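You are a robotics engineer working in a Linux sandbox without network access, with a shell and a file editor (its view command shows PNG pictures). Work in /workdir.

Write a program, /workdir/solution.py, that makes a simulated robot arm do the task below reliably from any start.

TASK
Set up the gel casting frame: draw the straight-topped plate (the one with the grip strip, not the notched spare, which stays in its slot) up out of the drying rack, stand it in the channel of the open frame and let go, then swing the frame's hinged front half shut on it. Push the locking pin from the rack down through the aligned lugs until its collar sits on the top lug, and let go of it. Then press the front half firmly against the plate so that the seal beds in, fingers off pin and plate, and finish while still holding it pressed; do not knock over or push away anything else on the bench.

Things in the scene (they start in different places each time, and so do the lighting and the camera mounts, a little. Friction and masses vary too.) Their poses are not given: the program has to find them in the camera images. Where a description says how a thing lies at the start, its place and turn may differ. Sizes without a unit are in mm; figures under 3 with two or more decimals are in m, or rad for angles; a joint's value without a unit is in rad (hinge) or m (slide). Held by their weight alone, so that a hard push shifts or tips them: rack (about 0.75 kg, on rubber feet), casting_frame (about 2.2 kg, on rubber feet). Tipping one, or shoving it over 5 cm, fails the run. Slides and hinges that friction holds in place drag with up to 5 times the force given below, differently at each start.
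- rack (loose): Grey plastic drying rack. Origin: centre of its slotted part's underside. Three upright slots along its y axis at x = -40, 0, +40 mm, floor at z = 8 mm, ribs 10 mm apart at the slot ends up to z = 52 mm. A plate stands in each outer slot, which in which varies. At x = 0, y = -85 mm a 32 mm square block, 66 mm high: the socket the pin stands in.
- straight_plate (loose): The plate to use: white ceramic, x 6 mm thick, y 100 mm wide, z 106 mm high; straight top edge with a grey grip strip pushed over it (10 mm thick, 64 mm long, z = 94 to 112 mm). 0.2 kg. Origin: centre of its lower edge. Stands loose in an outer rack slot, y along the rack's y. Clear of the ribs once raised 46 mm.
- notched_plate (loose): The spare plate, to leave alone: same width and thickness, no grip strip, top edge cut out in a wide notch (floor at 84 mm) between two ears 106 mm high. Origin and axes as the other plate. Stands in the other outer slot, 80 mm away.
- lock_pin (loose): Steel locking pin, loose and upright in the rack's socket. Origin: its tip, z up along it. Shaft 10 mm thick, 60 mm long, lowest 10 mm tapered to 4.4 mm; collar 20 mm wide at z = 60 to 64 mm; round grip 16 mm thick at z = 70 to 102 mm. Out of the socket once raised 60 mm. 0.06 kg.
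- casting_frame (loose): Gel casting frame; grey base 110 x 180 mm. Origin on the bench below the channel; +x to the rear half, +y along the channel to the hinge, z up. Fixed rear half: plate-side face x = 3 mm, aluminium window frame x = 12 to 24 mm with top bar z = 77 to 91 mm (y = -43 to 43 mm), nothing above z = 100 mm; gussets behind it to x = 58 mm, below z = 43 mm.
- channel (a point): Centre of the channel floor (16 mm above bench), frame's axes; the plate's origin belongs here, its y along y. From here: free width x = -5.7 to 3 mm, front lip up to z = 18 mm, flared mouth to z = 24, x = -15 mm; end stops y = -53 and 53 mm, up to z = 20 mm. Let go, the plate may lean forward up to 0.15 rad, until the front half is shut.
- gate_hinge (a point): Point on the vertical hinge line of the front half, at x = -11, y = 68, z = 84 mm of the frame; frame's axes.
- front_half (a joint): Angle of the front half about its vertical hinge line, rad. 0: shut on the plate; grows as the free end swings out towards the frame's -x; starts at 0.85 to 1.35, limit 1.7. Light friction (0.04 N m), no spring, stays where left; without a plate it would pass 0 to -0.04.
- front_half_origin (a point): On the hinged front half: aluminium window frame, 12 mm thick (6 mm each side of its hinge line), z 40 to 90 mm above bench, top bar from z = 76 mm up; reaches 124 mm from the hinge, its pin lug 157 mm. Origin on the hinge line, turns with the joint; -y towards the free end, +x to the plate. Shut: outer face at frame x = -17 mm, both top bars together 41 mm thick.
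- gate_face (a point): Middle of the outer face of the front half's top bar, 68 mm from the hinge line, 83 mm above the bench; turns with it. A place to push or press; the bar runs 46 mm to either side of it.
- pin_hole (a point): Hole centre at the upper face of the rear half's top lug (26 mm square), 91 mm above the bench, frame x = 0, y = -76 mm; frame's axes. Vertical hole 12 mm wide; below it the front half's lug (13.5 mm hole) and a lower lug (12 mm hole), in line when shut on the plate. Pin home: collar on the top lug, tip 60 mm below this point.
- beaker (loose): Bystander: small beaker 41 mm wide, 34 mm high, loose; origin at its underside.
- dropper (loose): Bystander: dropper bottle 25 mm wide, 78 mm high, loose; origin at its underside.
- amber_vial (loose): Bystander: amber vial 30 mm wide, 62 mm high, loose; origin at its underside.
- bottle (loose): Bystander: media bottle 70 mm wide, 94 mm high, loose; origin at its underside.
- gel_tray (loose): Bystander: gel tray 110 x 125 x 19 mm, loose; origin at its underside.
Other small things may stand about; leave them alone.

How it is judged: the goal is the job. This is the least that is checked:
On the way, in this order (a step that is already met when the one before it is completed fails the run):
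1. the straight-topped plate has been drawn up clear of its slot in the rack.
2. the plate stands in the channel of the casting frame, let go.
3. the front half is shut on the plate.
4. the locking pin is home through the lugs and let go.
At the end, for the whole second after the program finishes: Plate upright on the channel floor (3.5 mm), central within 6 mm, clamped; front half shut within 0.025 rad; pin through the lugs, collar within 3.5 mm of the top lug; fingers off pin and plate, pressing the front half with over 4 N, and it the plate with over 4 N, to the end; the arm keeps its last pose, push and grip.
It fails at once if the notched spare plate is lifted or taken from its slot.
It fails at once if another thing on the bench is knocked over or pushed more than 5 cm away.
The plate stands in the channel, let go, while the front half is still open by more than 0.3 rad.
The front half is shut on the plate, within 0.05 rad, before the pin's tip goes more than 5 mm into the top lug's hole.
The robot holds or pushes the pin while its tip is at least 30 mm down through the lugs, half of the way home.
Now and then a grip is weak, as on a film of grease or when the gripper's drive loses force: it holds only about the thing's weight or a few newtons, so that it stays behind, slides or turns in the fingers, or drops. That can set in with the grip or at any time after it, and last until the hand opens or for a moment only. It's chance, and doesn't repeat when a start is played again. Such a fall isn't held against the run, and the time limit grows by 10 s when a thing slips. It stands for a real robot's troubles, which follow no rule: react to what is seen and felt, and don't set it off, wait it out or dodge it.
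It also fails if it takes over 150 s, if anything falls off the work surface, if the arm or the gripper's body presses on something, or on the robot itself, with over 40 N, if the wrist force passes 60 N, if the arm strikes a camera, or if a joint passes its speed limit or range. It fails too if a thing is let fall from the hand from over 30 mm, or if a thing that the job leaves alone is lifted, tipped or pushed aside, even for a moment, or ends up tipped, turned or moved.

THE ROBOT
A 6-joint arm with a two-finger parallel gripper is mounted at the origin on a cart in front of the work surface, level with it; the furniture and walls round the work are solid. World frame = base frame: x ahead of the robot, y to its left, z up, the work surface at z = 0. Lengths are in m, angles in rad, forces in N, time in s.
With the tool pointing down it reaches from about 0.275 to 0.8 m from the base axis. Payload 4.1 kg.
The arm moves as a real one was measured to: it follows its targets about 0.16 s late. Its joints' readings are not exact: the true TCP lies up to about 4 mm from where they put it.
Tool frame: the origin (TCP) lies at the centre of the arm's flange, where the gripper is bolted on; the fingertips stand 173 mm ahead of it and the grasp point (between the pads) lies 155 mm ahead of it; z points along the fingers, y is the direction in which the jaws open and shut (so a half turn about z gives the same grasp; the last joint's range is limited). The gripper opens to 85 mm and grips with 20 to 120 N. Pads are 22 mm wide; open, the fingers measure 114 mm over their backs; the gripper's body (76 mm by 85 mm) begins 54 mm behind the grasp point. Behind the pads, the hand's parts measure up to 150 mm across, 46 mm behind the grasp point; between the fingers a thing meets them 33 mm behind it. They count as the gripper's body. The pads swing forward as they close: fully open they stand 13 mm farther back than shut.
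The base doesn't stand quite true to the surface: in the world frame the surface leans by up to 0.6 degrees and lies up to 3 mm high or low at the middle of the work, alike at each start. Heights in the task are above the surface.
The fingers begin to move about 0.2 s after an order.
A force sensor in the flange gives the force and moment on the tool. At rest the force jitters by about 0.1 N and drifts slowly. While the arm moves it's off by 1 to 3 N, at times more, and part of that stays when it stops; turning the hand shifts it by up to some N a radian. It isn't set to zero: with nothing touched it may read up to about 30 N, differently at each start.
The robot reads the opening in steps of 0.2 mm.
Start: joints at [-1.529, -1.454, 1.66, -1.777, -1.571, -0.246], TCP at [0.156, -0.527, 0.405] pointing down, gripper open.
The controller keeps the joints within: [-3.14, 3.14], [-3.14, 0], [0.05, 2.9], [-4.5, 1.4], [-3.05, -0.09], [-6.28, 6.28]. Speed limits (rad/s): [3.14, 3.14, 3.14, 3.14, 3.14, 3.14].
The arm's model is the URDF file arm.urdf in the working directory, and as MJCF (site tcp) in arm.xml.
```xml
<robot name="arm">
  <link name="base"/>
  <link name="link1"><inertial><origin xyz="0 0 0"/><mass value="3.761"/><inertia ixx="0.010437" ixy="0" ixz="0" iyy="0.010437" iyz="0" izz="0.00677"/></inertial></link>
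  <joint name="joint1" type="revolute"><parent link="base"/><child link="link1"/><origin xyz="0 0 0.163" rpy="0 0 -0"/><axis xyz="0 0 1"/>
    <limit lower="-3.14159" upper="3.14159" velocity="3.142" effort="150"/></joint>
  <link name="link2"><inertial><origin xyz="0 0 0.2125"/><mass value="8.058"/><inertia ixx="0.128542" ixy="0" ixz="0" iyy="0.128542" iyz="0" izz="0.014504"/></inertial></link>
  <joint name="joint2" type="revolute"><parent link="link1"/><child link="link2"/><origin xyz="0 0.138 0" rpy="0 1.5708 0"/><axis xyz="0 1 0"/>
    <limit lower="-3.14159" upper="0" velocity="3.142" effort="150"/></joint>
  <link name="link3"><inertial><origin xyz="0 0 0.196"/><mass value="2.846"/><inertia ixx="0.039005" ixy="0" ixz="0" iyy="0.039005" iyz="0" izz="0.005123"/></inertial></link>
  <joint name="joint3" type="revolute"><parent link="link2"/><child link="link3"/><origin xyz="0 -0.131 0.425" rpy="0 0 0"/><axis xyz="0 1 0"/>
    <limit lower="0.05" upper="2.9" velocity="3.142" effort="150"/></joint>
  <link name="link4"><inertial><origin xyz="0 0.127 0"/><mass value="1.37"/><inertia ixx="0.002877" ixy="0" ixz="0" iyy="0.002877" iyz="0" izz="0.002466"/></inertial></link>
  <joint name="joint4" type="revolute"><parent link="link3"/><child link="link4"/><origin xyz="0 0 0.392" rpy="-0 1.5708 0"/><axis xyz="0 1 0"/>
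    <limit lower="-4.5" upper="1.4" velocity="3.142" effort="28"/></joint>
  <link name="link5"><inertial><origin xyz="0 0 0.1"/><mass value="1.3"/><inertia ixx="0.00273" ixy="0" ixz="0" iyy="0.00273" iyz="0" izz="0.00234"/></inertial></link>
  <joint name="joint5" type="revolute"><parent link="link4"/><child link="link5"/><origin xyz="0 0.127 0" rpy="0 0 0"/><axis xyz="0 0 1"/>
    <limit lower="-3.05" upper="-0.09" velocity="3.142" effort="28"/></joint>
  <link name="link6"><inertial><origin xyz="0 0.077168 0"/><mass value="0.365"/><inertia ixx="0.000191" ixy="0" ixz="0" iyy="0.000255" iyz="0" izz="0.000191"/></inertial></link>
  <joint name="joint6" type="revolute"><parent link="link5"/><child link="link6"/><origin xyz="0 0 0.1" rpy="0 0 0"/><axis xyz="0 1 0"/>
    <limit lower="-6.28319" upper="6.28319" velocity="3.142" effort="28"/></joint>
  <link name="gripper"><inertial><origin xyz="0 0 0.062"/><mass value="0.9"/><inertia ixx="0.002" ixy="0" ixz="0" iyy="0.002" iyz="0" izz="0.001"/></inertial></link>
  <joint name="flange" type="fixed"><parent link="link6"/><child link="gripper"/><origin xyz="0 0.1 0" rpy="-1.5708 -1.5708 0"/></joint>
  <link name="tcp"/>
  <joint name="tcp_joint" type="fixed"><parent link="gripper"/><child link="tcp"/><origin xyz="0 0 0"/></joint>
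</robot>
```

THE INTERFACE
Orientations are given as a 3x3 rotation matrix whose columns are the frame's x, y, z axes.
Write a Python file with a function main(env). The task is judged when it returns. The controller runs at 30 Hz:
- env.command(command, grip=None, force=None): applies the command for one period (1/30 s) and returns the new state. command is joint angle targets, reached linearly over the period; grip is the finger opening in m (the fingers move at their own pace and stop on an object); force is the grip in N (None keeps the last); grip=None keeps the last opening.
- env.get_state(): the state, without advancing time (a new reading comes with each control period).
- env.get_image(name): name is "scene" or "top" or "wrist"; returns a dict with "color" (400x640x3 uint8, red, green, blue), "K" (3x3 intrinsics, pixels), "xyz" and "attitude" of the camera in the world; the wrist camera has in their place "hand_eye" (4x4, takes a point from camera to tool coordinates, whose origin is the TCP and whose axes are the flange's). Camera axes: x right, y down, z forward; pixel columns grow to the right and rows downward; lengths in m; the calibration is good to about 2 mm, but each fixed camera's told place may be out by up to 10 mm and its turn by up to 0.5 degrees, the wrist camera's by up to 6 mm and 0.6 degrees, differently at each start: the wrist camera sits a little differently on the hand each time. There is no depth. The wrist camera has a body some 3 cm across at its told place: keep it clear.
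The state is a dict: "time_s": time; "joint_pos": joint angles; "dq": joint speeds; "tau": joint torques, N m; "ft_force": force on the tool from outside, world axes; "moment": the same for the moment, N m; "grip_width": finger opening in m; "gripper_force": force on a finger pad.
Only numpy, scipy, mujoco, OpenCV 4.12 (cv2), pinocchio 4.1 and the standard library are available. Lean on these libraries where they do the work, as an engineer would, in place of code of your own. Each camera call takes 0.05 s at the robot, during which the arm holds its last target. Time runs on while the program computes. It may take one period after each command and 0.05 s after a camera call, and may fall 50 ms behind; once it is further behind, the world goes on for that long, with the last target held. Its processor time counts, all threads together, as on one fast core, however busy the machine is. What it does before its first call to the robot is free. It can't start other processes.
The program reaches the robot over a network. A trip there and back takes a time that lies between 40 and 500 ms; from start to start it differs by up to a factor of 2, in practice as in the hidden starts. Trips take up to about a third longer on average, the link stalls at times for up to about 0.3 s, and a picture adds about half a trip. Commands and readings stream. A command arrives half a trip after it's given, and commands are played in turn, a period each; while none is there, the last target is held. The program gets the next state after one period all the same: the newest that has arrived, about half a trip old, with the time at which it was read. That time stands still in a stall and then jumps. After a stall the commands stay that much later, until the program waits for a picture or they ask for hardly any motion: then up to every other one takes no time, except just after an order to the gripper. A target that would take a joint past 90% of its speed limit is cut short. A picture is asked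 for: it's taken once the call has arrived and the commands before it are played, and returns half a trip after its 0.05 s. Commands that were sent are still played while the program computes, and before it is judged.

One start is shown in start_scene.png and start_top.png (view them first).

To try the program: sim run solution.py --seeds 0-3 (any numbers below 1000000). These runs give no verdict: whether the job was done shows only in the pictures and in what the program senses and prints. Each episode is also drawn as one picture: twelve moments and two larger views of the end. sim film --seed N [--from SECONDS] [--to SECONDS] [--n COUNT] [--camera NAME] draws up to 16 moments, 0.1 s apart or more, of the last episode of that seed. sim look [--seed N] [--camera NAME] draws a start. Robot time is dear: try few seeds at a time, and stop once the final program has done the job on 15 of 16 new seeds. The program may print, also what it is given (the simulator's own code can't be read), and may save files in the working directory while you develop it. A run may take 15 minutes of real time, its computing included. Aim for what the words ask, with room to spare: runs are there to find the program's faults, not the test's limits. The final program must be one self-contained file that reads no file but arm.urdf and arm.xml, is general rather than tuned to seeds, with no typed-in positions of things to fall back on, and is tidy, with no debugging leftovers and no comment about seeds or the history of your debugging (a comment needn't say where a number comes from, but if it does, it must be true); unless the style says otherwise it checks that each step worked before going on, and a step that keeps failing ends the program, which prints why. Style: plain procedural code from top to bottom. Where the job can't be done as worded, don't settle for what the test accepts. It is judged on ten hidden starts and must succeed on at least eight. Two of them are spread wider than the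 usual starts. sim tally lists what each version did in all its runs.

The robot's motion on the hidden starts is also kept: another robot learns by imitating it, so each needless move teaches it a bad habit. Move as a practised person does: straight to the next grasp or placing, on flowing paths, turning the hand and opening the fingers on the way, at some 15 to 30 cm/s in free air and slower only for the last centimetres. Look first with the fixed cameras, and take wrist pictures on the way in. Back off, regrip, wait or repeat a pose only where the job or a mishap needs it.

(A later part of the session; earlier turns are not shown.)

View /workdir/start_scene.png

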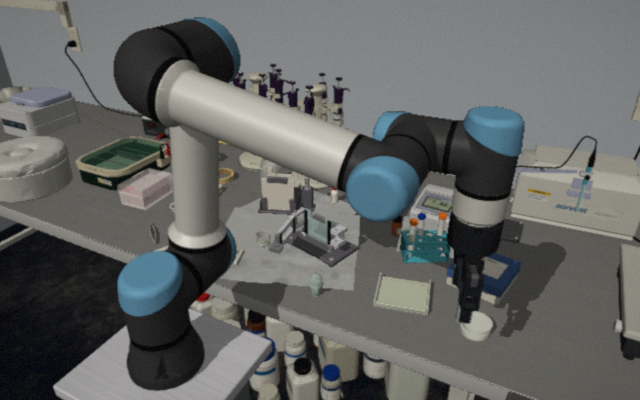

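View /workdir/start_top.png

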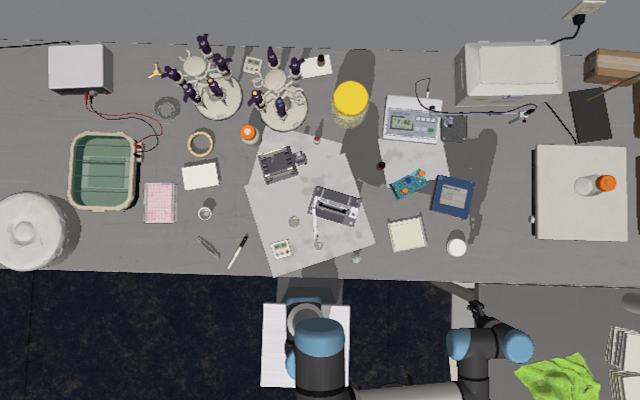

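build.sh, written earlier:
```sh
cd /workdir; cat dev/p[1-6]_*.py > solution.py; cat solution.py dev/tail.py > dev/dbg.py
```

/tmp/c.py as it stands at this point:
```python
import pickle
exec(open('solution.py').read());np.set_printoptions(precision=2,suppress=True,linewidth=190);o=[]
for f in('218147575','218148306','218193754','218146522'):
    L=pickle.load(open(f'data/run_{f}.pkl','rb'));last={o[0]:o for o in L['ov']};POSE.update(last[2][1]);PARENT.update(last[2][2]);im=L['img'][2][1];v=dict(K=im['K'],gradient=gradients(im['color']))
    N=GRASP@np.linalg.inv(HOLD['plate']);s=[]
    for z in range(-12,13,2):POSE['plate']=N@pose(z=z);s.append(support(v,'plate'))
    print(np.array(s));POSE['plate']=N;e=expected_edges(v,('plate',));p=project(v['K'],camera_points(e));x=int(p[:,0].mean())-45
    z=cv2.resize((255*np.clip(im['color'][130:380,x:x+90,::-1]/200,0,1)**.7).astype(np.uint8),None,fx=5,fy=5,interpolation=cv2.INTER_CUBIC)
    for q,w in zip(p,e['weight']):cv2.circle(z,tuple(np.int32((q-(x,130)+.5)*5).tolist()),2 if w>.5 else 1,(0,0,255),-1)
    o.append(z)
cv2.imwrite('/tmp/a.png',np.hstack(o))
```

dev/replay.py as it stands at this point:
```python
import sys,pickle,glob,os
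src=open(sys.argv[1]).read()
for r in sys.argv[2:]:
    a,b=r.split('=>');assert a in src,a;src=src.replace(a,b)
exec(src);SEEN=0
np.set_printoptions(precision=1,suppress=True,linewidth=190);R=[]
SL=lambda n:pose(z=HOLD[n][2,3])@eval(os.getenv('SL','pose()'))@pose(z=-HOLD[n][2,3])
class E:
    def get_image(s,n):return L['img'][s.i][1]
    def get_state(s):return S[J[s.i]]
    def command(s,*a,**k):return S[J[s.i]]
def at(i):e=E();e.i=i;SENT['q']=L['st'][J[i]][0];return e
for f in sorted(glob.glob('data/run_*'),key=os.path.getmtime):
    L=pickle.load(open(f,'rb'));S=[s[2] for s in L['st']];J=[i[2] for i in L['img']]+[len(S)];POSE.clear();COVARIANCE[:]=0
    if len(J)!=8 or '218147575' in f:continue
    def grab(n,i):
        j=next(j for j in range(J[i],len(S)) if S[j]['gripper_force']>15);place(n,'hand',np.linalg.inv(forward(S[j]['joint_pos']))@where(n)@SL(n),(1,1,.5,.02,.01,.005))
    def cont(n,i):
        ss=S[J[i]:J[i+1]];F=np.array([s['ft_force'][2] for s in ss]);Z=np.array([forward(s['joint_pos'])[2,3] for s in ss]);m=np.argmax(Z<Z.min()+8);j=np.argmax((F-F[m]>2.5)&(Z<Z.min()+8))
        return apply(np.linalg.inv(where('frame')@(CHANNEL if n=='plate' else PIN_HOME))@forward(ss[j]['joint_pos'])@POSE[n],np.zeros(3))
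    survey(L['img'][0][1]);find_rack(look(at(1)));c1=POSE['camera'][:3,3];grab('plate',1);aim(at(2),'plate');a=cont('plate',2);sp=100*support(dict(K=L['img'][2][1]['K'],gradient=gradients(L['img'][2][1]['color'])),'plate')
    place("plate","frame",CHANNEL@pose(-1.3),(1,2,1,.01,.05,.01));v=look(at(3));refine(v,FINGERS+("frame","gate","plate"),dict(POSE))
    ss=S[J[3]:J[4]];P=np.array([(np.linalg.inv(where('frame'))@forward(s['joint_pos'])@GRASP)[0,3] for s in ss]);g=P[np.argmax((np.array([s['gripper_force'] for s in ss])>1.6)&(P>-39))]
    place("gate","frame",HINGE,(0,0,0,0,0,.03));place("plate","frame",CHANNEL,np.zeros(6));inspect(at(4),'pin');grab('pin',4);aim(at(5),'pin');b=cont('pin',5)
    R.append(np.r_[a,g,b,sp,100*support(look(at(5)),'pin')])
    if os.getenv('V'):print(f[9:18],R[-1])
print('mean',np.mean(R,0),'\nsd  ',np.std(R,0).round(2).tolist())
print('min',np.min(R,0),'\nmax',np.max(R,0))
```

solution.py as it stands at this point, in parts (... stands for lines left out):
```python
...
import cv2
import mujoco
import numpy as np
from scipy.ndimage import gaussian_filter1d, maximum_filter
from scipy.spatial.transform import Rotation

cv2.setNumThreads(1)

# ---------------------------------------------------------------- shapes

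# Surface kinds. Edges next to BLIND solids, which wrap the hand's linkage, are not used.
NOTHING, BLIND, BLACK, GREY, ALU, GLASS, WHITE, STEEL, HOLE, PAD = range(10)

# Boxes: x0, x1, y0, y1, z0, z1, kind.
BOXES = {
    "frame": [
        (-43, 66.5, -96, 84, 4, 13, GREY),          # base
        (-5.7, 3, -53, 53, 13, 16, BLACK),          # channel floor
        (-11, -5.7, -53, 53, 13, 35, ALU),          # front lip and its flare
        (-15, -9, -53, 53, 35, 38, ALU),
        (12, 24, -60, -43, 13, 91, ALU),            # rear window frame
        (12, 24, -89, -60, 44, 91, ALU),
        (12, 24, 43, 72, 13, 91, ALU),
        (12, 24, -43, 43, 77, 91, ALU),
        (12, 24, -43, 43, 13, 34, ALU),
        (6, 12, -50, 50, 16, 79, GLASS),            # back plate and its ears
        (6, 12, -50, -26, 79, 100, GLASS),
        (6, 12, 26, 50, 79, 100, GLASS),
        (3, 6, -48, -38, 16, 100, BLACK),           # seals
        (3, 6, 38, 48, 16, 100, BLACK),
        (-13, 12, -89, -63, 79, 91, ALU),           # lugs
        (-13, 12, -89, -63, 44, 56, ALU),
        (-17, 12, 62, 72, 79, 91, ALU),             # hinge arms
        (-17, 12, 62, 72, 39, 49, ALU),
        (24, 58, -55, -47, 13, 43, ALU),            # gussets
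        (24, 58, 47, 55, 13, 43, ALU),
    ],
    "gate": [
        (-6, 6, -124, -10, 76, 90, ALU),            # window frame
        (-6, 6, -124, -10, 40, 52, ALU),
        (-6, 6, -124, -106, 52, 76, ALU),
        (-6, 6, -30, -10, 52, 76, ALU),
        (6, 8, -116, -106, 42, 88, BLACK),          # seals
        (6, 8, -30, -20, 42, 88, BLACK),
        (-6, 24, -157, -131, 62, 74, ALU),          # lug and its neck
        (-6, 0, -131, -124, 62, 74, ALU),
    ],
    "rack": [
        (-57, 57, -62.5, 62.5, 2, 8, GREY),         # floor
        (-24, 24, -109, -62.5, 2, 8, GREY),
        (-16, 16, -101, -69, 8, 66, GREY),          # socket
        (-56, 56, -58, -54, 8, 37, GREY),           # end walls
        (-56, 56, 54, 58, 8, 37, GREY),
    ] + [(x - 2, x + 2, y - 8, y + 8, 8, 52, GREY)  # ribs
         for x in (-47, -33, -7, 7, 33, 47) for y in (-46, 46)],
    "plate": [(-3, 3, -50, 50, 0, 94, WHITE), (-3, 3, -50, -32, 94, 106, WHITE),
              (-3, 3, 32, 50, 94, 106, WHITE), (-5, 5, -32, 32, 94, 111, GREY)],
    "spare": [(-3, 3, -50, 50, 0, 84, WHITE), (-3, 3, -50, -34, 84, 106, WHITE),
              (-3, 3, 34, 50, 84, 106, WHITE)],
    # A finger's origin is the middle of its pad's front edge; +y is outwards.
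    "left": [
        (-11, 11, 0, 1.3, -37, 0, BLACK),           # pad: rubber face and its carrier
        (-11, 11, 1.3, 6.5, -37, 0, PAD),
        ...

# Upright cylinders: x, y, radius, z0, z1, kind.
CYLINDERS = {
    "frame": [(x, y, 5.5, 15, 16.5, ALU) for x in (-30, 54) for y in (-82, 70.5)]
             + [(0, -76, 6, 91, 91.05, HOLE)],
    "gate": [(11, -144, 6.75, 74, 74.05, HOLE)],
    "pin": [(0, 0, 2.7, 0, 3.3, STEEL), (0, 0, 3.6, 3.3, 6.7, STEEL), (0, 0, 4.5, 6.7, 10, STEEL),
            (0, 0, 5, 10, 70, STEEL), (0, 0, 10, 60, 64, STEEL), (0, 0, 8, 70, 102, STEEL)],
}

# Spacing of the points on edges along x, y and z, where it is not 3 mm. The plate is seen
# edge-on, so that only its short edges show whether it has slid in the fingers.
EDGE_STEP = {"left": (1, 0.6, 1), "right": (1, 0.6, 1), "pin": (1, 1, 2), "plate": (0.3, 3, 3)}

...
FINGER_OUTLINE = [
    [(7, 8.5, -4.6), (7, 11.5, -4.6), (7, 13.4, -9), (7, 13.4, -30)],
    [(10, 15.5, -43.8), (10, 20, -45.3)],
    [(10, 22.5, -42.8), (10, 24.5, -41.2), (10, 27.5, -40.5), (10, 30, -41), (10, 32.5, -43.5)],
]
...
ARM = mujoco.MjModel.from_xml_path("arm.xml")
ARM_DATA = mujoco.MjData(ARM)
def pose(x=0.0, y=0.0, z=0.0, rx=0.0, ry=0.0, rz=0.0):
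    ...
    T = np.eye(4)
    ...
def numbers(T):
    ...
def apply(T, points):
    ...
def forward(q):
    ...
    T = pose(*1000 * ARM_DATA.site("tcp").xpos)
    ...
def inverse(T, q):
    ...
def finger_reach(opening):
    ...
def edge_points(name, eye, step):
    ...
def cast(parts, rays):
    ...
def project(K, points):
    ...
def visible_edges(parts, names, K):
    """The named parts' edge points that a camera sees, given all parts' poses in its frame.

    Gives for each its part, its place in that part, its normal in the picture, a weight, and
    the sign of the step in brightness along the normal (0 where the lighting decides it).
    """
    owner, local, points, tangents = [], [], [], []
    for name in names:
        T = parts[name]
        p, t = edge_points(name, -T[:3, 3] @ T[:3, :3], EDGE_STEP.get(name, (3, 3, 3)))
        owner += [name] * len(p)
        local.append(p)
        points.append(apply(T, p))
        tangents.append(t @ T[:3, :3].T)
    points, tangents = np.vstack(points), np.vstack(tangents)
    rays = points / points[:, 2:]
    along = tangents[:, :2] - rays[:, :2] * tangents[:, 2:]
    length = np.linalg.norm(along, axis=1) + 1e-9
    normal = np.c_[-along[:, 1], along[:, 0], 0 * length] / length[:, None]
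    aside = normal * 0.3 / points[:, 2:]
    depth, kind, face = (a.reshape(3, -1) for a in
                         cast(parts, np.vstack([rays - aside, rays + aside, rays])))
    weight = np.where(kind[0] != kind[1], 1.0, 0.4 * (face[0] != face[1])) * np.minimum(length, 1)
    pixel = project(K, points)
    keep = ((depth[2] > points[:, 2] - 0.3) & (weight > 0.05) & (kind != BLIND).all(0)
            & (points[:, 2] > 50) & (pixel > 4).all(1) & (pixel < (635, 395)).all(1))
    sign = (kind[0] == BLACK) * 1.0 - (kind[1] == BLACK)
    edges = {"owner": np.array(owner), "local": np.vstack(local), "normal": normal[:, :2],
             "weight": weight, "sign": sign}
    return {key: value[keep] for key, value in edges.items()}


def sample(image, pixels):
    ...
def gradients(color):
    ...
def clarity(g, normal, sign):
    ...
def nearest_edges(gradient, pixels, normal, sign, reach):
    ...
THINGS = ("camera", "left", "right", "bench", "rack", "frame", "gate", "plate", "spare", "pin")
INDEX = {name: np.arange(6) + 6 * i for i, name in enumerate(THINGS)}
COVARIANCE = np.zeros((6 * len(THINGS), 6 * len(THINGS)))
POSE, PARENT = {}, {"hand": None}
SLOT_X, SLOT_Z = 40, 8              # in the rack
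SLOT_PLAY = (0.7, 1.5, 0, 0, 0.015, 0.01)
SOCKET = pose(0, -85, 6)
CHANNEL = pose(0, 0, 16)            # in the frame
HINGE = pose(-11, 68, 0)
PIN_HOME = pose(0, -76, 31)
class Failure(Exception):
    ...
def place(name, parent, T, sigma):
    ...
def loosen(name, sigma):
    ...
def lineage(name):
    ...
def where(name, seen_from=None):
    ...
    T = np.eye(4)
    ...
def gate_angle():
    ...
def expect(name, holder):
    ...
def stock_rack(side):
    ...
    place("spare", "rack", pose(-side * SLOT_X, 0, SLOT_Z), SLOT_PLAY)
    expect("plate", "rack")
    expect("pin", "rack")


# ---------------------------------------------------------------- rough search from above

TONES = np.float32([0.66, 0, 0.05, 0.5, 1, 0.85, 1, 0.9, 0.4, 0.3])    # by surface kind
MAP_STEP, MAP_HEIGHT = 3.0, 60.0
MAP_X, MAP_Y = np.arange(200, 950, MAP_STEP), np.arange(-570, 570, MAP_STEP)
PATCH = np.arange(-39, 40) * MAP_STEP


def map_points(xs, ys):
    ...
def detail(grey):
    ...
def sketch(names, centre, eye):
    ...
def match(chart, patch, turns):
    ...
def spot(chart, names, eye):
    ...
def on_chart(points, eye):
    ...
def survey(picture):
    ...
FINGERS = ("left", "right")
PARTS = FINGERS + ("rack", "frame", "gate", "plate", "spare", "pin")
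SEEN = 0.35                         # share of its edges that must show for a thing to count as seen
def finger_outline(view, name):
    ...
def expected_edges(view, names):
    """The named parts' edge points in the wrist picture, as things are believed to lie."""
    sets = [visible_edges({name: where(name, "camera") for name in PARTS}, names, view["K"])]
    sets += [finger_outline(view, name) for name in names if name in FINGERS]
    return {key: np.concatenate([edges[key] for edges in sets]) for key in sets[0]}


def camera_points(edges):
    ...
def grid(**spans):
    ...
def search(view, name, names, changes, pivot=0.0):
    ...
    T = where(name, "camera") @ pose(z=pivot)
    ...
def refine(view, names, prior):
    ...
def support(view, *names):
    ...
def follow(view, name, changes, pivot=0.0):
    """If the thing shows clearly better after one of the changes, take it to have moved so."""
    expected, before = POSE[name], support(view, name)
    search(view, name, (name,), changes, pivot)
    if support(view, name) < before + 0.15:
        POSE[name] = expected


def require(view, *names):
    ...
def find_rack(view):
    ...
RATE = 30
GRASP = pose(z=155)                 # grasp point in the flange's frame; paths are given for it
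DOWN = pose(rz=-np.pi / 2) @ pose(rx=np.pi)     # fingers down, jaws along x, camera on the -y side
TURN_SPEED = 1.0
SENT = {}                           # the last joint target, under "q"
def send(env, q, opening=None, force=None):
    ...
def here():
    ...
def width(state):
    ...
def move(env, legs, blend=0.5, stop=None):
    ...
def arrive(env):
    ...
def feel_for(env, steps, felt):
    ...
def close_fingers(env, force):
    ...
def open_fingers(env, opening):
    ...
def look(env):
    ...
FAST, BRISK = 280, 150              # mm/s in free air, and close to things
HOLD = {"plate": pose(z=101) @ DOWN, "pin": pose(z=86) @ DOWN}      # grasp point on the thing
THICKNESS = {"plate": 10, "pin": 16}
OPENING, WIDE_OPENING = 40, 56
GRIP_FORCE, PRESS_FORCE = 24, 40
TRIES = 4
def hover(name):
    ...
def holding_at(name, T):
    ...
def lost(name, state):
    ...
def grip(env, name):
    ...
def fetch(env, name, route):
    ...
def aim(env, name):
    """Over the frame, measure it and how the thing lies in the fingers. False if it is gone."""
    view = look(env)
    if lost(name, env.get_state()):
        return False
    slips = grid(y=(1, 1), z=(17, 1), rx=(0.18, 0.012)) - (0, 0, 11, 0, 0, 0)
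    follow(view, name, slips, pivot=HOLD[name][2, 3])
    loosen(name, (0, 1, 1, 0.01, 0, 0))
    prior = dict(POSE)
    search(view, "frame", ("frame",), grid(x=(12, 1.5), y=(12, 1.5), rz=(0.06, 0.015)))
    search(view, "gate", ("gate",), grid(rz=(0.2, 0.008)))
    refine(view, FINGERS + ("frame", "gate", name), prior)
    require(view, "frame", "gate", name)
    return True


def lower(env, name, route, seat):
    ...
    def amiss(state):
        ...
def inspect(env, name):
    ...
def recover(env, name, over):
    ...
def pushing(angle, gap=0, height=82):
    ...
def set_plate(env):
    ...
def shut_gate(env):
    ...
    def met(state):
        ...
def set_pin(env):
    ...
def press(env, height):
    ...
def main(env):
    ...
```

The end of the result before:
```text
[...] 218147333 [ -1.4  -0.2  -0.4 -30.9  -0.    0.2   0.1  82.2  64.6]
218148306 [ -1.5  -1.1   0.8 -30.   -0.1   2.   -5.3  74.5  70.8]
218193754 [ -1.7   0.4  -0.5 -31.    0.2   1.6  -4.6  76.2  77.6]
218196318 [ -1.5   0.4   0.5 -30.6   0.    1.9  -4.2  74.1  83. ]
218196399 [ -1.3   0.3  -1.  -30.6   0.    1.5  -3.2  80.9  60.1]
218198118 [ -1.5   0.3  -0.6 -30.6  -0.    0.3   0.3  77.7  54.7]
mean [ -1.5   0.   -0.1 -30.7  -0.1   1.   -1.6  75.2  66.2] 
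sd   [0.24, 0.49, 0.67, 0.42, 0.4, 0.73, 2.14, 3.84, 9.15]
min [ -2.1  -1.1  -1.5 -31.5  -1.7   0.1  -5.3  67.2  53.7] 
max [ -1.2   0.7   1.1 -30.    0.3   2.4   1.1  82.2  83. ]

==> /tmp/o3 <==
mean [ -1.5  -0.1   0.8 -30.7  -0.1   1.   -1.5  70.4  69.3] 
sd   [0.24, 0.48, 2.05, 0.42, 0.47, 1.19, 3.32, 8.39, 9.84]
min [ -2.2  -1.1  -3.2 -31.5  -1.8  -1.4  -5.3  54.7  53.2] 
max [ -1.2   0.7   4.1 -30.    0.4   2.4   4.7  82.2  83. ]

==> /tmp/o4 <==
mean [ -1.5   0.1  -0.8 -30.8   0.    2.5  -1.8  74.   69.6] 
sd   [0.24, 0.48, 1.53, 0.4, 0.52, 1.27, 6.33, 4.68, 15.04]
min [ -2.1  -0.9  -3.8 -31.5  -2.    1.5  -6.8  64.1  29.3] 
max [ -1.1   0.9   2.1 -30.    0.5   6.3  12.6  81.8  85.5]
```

```bash
cd /workdir; cat > /tmp/c.py <<'E'
import pickle,glob
exec(open('solution.py').read());np.set_printoptions(precision=1,suppress=True,linewidth=190);o=[]
for f in('217151030','218148306','218193754','218146522'):
    L=pickle.load(open(f'data/run_{f}.pkl','rb'));last={o[0]:o for o in L['ov']}
    for i in(4,5):
        POSE.update(last[i][1]);PARENT.update(last[i][2]);im=L['img'][i][1];v=dict(K=im['K'],gradient=gradients(im['color']))
    Z=np.arange(66,104,.1);g=gaussian_filter1d(sample(np.float32(im['color']).mean(2),project(v['K'],apply(where('pin','camera'),np.c_[0*Z,0*Z-8,Z]))[None])[0],4);print(Z[1:-1][(g[1:-1]<g[2:])&(g[1:-1]<g[:-2])&(g[1:-1]<np.median(g)*.9)])
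    e=expected_edges(v,('pin',));p=project(v['K'],camera_points(e));x=int(p[:,0].mean())-30
    z=cv2.resize((255*np.clip(im['color'][200:340,x:x+60,::-1]/150,0,1)**.8).astype(np.uint8),None,fx=8,fy=8,interpolation=cv2.INTER_CUBIC)
    for q,w in zip(p,e['weight']):cv2.circle(z,tuple(np.int32((q-(x,200)+.5)*8).tolist()),2 if w>.5 else 1,(0,0,255),-1)
    o.append(z)
cv2.imwrite('/tmp/a.png',np.hstack(o))
E
python /tmp/c.py
```

View /tmp/a.png

```text
[71.6 76.5 81.5 86.6 91.6]
[74.6 79.9 84.8 89.9 94.9]
[74.4 79.6 84.7 89.8 95. ]
[74.3 79.8 85.2 90.2 95.2]
```

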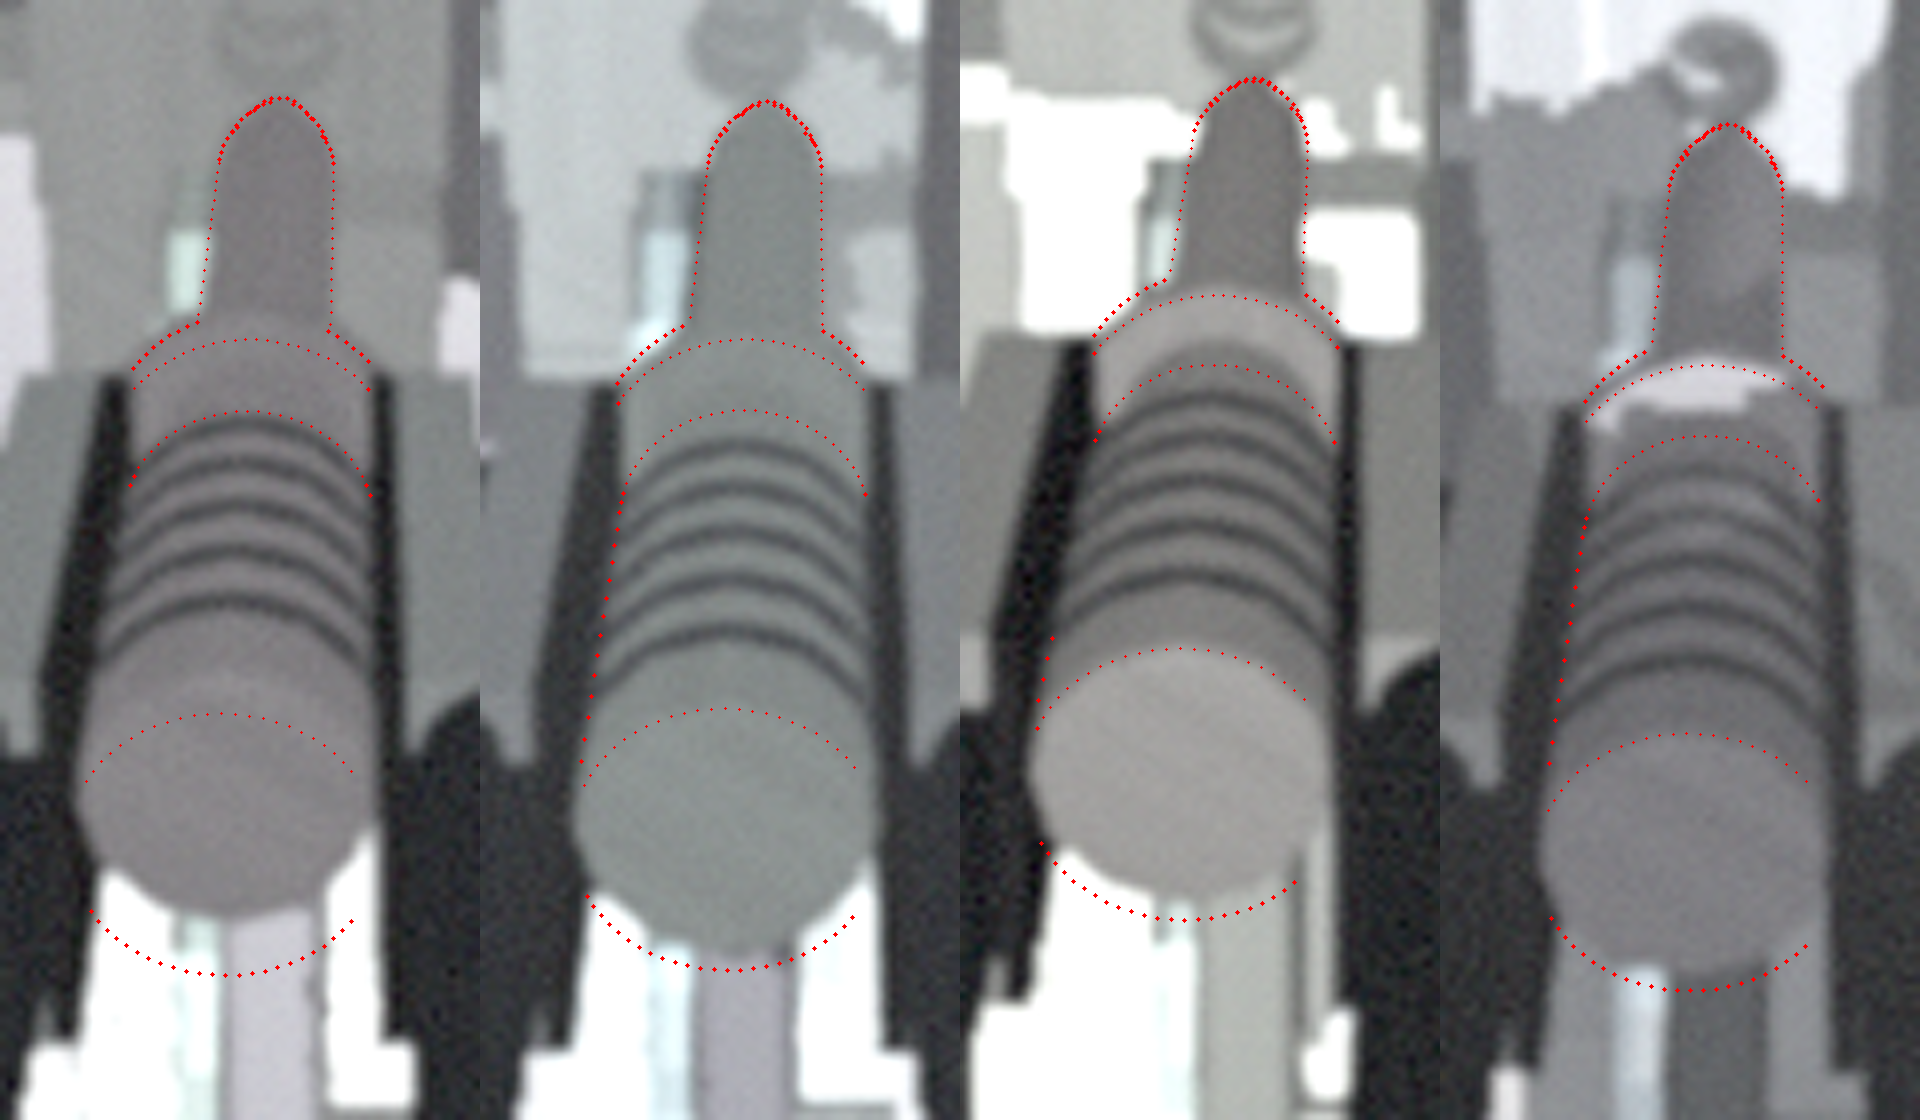

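```bash
cd /workdir; export OMP_NUM_THREADS=1 OPENBLAS_NUM_THREADS=1; python - <<'E'
s=open('dev/p1_shapes.py').read()
s=s.replace('(0, 0, 8, 70, 102, STEEL)],','(0, 0, 8, 70, 100, STEEL)]\n           + [(0, 0, 8.05, z - 0.9, z + 0.9, BLACK) for z in range(75, 96, 5)],')
open('dev/p1_shapes.py','w').write(s)
s=open('dev/p4_wrist.py').read()
s=s.replace('''    return {key: np.concatenate([edges[key] for edges in sets]) for key in sets[0]}
''','''    edges = {key: np.concatenate([each[key] for each in sets]) for key in sets[0]}
    if PARENT["pin"] != "hand":     # the dark rings on its grip can be told apart only close up
        edges["weight"][(edges["owner"] == "pin") & (edges["sign"] != 0)] *= 0.05
    return edges
''').replace('before + 0.15','before + 0.06')
open('dev/p4_wrist.py','w').write(s)
E
sh dev/build.sh;SL='pose(z=7)' python dev/replay.py solution.py > /tmp/o1 & V=1 python dev/replay.py solution.py >/tmp/o2 & SL='pose(z=3)' python dev/replay.py solution.py >/tmp/o3 & SL='pose(z=14,rx=.05)' python dev/replay.py solution.py >/tmp/o4; wait; tail -n 30 /tmp/o[1-4]
```

```text
==> /tmp/o1 <==
mean [ -1.4  -2.6  -1.9 -30.7  -0.1   0.2   0.6  72.7  79.5] 
sd   [0.24, 6.09, 3.26, 0.43, 0.53, 0.46, 1.95, 6.78, 6.82]
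min [ -1.9 -17.1 -11.9 -31.5  -2.3  -0.3  -2.7  54.7  54. ] 
max [ -0.8   0.7   1.2 -30.    0.2   1.4   7.1  81.8  85.4]

==> /tmp/o2 <==
216999331 [ -1.2   0.6   0.1 -31.4  -1.6   1.4  -1.7  66.3  80.2]
217151030 [ -1.2   0.8   0.8 -30.6   0.2   1.    0.4  69.9  86.7]
217151592 [ -1.3  -0.4  -0.9 -31.   -0.   -0.    0.9  74.5  78.5]
217153146 [ -1.9   0.6  -1.5 -30.2  -0.1   0.6  -0.6  75.7  80.2]
217154557 [ -1.4  -0.1  -1.  -30.2  -0.1  -0.2   0.2  77.6  84.4]
217513950 [ -1.4   0.4   0.7 -31.3   0.1   0.8   0.4  79.9  82.6]
217516215 [ -1.5   0.2  -0.4 -30.6  -0.    0.4   0.5  75.1  83.3]
217518056 [ -1.3  -0.   -0.9 -30.1   0.2   0.1   0.1  77.1  76.5]
217519107 [ -1.7  -0.2   0.2 -30.8  -0.2   0.1   0.8  73.6  80.1]
217564751 [ -0.8 -16.3 -11.9 -31.5   0.    0.3   1.1  62.4  80.4]
217565079 [ -1.7  -1.    1.2 -31.   -0.1   0.    0.5  76.9  85.3]
218146522 [ -1.6   0.3   0.3 -30.6   0.   -0.1   0.7  73.5  82.1]
218147333 [ -1.4  -0.2  -0.4 -30.9  -0.    0.1  -0.5  82.3  78.3]
218148306 [ -1.5  -1.1   0.8 -30.   -0.1   0.5  -1.5  74.5  79.3]
218193754 [ -1.7   0.4  -0.6 -31.   -0.    0.5  -1.9  76.8  76.3]
218196318 [ -1.5   0.4   0.5 -30.5  -0.1   0.2   0.3  75.2  85.4]
218196399 [ -1.3   0.2  -1.2 -30.5   0.2   0.3  -2.7  80.9  72.6]
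218198118 [ -1.5   0.3  -0.6 -30.6  -0.1   0.    1.1  77.9  80.2]
mean [ -1.4  -0.8  -0.8 -30.7  -0.1   0.3  -0.1  75.   80.7] 
sd   [0.25, 3.79, 2.79, 0.43, 0.39, 0.39, 1.1, 4.73, 3.49]
min [ -1.9 -16.3 -11.9 -31.5  -1.6  -0.2  -2.7  62.4  72.6] 
max [ -0.8   0.8   1.2 -30.    0.2   1.4   1.1  82.3  86.7]

==> /tmp/o3 <==
mean [ -1.5  -0.9  -0.3 -30.7  -0.1   0.2   0.4  72.3  80.2] 
sd   [0.27, 3.78, 3.11, 0.43, 0.38, 0.74, 1.86, 7.56, 3.79]
min [ -1.9 -16.3 -11.9 -31.5  -1.6  -1.9  -2.7  57.6  71.8] 
max [ -0.8   0.8   3.  -30.    0.2   1.5   5.5  82.3  85.4]

==> /tmp/o4 <==
mean [ -1.4   0.3  -1.6 -30.7  -0.1   0.2   0.1  72.9  79.3] 
sd   [0.24, 0.57, 1.86, 0.43, 0.38, 0.59, 1.56, 6.29, 4.43]
min [ -1.9  -1.   -6.8 -31.5  -1.6  -1.2  -2.6  59.6  68.9] 
max [ -0.9   1.3   1.3 -30.    0.2   1.6   4.4  81.8  86.7]
```

```bash
cd /workdir; export OMP_NUM_THREADS=1 OPENBLAS_NUM_THREADS=1; python - <<'E'
def sub(f,*p):
    s=open(f).read()
    for a,b in zip(p[::2],p[1::2]):assert a in s,a;s=s.replace(a,b)
    open(f,'w').write(s)
sub('dev/p1_shapes.py','HOLE, PAD = range(10)','HOLE, PAD, STRIP = range(11)','94, 111, GREY','94, 111, STRIP')
sub('dev/p3_top.py','0.4, 0.3])','0.4, 0.3, 0.5])')
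sub('dev/p2_geom.py','''    sign = (kind[0] == BLACK) * 1.0 - (kind[1] == BLACK)
''','''    darker = (kind[:2] == BLACK) | ((kind[:2] == STRIP) & (kind[1::-1] == WHITE))
    sign = 1.0 * darker[0] - darker[1]
''')
sub('dev/p4_wrist.py','before + 0.06','before + 0.15')
sub('dev/p6_job.py','''    slips = grid(y=(1, 1), z=(17, 1), rx=(0.18, 0.012)) - (0, 0, 11, 0, 0, 0)
    follow(view, name, slips, pivot=HOLD[name][2, 3])
''','''    # It may have slid down between the pads or, less likely, turned between them.
    sunk, pivot = np.array([0, 0, -11, 0, 0, 0]), HOLD[name][2, 3]
    search(view, name, (name,), sunk + grid(y=(1.5, 0.5), z=(14, 0.7), rx=(0.024, 0.008)), pivot)
    follow(view, name, grid(y=(2, 1), z=(6, 1), rx=(0.24, 0.015)), pivot)
''')
E
sh dev/build.sh;SL='pose(z=7)' python dev/replay.py solution.py > /tmp/o1 & V=1 python dev/replay.py solution.py >/tmp/o2 & SL='pose(z=3)' python dev/replay.py solution.py >/tmp/o3 & SL='pose(z=14,rx=.05)' python dev/replay.py solution.py >/tmp/o4; wait; tail -n 30 /tmp/o[1-4]
```

```text
==> /tmp/o1 <==
mean [ -1.4   0.1  -0.8 -30.7  -0.1   0.2   0.1  71.4  81.1] 
sd   [0.29, 0.63, 2.18, 0.44, 0.38, 0.53, 1.35, 6.71, 3.35]
min [ -2.1  -1.2  -6.2 -31.5  -1.6  -0.8  -2.7  56.8  72.3] 
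max [ -0.8   0.9   2.6 -30.    0.2   1.2   1.9  82.6  86.2]

==> /tmp/o2 <==
216999331 [ -1.2   0.7   0.1 -31.4  -1.6   1.3  -1.3  67.   81.5]
217151030 [ -1.3   0.2  -0.1 -30.7   0.1   1.1  -1.5  68.6  84.7]
217151592 [ -1.2  -0.5  -0.6 -30.8   0.1  -0.1   1.1  71.2  79.5]
217153146 [ -1.8   0.5  -1.5 -30.2  -0.1   1.1  -2.3  75.   78.2]
217154557 [ -1.4  -0.2   0.8 -30.1   0.    0.3  -1.3  74.   78.8]
217513950 [ -1.4   0.4   0.7 -31.3   0.    0.4   1.4  79.6  83.9]
217516215 [ -1.5   0.5  -3.1 -30.6  -0.    0.2   1.1  72.1  85.9]
217518056 [ -1.3   0.1  -0.9 -30.1   0.2   0.1  -0.1  76.6  77.2]
217519107 [ -2.1  -0.4   1.9 -30.8  -0.2  -0.1   1.5  73.2  78.9]
217564751 [ -0.8   0.4  -0.1 -31.5  -0.    0.3   1.2  72.1  80.4]
217565079 [ -1.9  -1.5   0.7 -30.6  -0.   -0.2  -0.2  75.4  86.4]
218146522 [ -1.4   0.4   0.2 -30.6   0.   -0.5   1.9  71.3  82.1]
218147333 [ -1.4  -0.3  -0.4 -30.9  -0.1  -0.1   0.8  82.4  80.8]
218148306 [ -1.5  -1.2   0.9 -30.   -0.1   0.4  -1.2  73.5  80.8]
218193754 [ -1.7   0.4  -0.6 -31.   -0.   -0.   -0.3  75.8  81.4]
218196318 [ -1.6   0.3   0.6 -30.5  -0.1   0.2   0.2  74.4  84.8]
218196399 [ -1.3   0.7  -1.1 -30.9   0.1   0.6  -2.7  81.2  72.3]
218198118 [ -1.6   0.2   0.3 -30.6  -0.    0.3   0.3  76.1  78.6]
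mean [ -1.5   0.   -0.1 -30.7  -0.1   0.3  -0.1  74.4  80.9] 
sd   [0.29, 0.61, 1.08, 0.44, 0.38, 0.48, 1.33, 3.87, 3.39]
min [ -2.1  -1.5  -3.1 -31.5  -1.6  -0.5  -2.7  67.   72.3] 
max [ -0.8   0.7   1.9 -30.    0.2   1.3   1.9  82.4  86.4]

==> /tmp/o3 <==
mean [ -1.5   0.    0.  -30.7  -0.1   0.2   0.2  73.8  81. ] 
sd   [0.29, 0.62, 1.27, 0.44, 0.38, 0.53, 1.3, 5.08, 3.37]
min [ -2.1  -1.5  -3.1 -31.5  -1.6  -1.   -2.3  60.1  72.5] 
max [ -0.8   0.7   2.8 -30.    0.2   1.2   2.2  82.3  86.1]

==> /tmp/o4 <==
mean [ -1.4   2.4   0.8 -30.7  -0.1   0.2   0.6  65.4  81.5] 
sd   [0.3, 2.42, 1.86, 0.43, 0.37, 0.5, 1.06, 10.05, 3.24]
min [ -2.1  -0.5  -2.9 -31.5  -1.6  -0.6  -1.8  45.5  75.8] 
max [ -0.8   6.2   4.3 -29.9   0.2   1.6   2.2  81.3  86.3]
```

```bash
cd /workdir; export OMP_NUM_THREADS=1 OPENBLAS_NUM_THREADS=1; sed -i 's/SL(n),(1,1,.5,/SL(n),(1,.3,.5,/' dev/replay.py
t(){ echo "== $*"; i=0; for sl in 'pose()' 'pose(z=3)' 'pose(z=8)' 'pose(z=14,rx=.05)'; do i=$((i+1)); SL=$sl python dev/replay.py solution.py "$@" | grep -v mean | tr '\n' ' ' | tr -s ' ' > /tmp/o$i & done; wait; for i in 1 2 3 4; do cat /tmp/o$i; echo; done; }
A='y=(1.5, 0.5), z=(14, 0.7), rx=(0.024, 0.008)=>y=(0.5, 0.5), z=(14, 0.7), rx=(0.064, 0.008)'; B='(0, 1, 1, 0.01, 0, 0)=>(0, 0.2, 1, 0.01, 0, 0)'
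t "$A" "$B"; t "$A" "$B" '(0.3, 3, 3)=>(0.3, 6, 8)'; t "$A" "$B" '(0.3, 3, 3)=>(0.3, 6, 8)' '94, 111, STRIP=>94, 110, STRIP'
```

```text
== y=(1.5, 0.5), z=(14, 0.7), rx=(0.024, 0.008)=>y=(0.5, 0.5), z=(14, 0.7), rx=(0.064, 0.008) (0, 1, 1, 0.01, 0, 0)=>(0, 0.2, 1, 0.01, 0, 0)
sd [0.3, 0.58, 1.03, 0.44, 0.39, 0.75, 1.15, 3.88, 4.05] min [ -2.1 -1.6 -2.9 -31.5 -1.6 -1.8 -2.6 67.1 70.7] max [ -0.8 0.7 1.9 -30. 0.2 1.8 1.4 81.9 85.6] 
sd [0.29, 0.62, 1.09, 0.43, 0.38, 0.43, 1.02, 3.92, 3.8] min [ -2.1 -1.6 -3.2 -31.6 -1.6 -0.4 -2.9 65.8 71.5] max [ -0.8 1.1 2. -30. 0.2 1.5 1.2 81.3 86.9] 
sd [0.29, 0.55, 1.05, 0.44, 0.38, 0.45, 1.08, 5.69, 3.75] min [ -2.1 -1.5 -3. -31.6 -1.6 -0.4 -2.7 56.4 71.9] max [ -0.8 0.7 2. -29.9 0.2 1.5 1.1 81.9 85.7] 
sd [0.29, 1.15, 2.09, 0.43, 0.39, 0.57, 1.21, 7.45, 4.39] min [ -2.1 -1.1 -5.6 -31.5 -1.6 -0.4 -3.7 56.8 69.1] max [ -0.7 4.9 0.8 -29.9 0.3 1.8 1.2 82.3 84.8] 
== y=(1.5, 0.5), z=(14, 0.7), rx=(0.024, 0.008)=>y=(0.5, 0.5), z=(14, 0.7), rx=(0.064, 0.008) (0, 1, 1, 0.01, 0, 0)=>(0, 0.2, 1, 0.01, 0, 0) (0.3, 3, 3)=>(0.3, 6, 8)
sd [0.29, 0.63, 1.15, 0.41, 0.4, 0.71, 0.99, 4.03, 3.5] min [ -2. -1.9 -2.9 -31.5 -1.6 -1.7 -3.3 67.8 73.1] max [ -0.9 0.8 2.3 -30.1 0.2 1.5 0.7 80.9 85.8] 
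sd [0.26, 4.05, 0.98, 0.41, 0.38, 0.41, 1.14, 6.89, 4.46] min [ -1.9 -17.3 -3. -31.5 -1.6 -0.2 -3. 48.5 69.4] max [ -0.9 1. 1.1 -30.1 0.2 1.4 1.1 80.6 87.4] 
sd [0.28, 0.69, 1.15, 0.41, 0.38, 0.4, 1.06, 6.8, 3.24] min [ -2. -1.9 -3. -31.5 -1.6 -0.2 -3.2 50.8 74.7] max [ -0.9 1.3 2.1 -30.1 0.2 1.5 1. 80.6 86.7] 
sd [0.3, 0.68, 1.05, 0.39, 0.39, 0.71, 1.52, 5.08, 4.03] min [ -2. -1.9 -2.9 -31.6 -1.6 -1. -4.4 59. 68.7] max [ -0.9 1. 1.1 -30.2 0.2 1.8 2.6 79. 84.2] 
== y=(1.5, 0.5), z=(14, 0.7), rx=(0.024, 0.008)=>y=(0.5, 0.5), z=(14, 0.7), rx=(0.064, 0.008) (0, 1, 1, 0.01, 0, 0)=>(0, 0.2, 1, 0.01, 0, 0) (0.3, 3, 3)=>(0.3, 6, 8) 94, 111, STRIP=>94, 110, STRIP
sd [0.23, 2.05, 1.09, 0.45, 0.38, 0.6, 1.21, 5.94, 4.91] min [ -1.8 -1.4 -1.7 -31.5 -1.6 -1.1 -2.9 51.9 64.9] max [ -1. 8.6 2.6 -29.9 0.2 1.8 1.2 76.3 86.8] 
sd [0.21, 4.56, 1.54, 0.44, 0.38, 0.46, 1.21, 5.86, 3.87] min [ -1.7 -17.3 -4.1 -31.5 -1.6 -0.7 -2.1 51.9 72.6] max [ -1. 8.6 2.6 -29.9 0.2 1.4 3.3 76.3 86.3] 
sd [0.21, 0.6, 1.31, 0.44, 0.38, 0.49, 1.36, 7.95, 3.27] min [ -1.8 -1.5 -2.8 -31.5 -1.6 -0.7 -2.4 47. 72.6] max [ -1. 1. 2.6 -29.9 0.2 1.5 3.3 76.7 86.3] 
sd [0.24, 0.6, 2.42, 0.45, 0.39, 0.56, 1.45, 8.6, 3.93] min [ -1.8 -1.1 -5.4 -31.5 -1.6 -0.6 -3.3 45.8 70.6] max [ -0.8 1.2 2.6 -29.9 0.2 1.8 2.5 76.7 84. ]
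```

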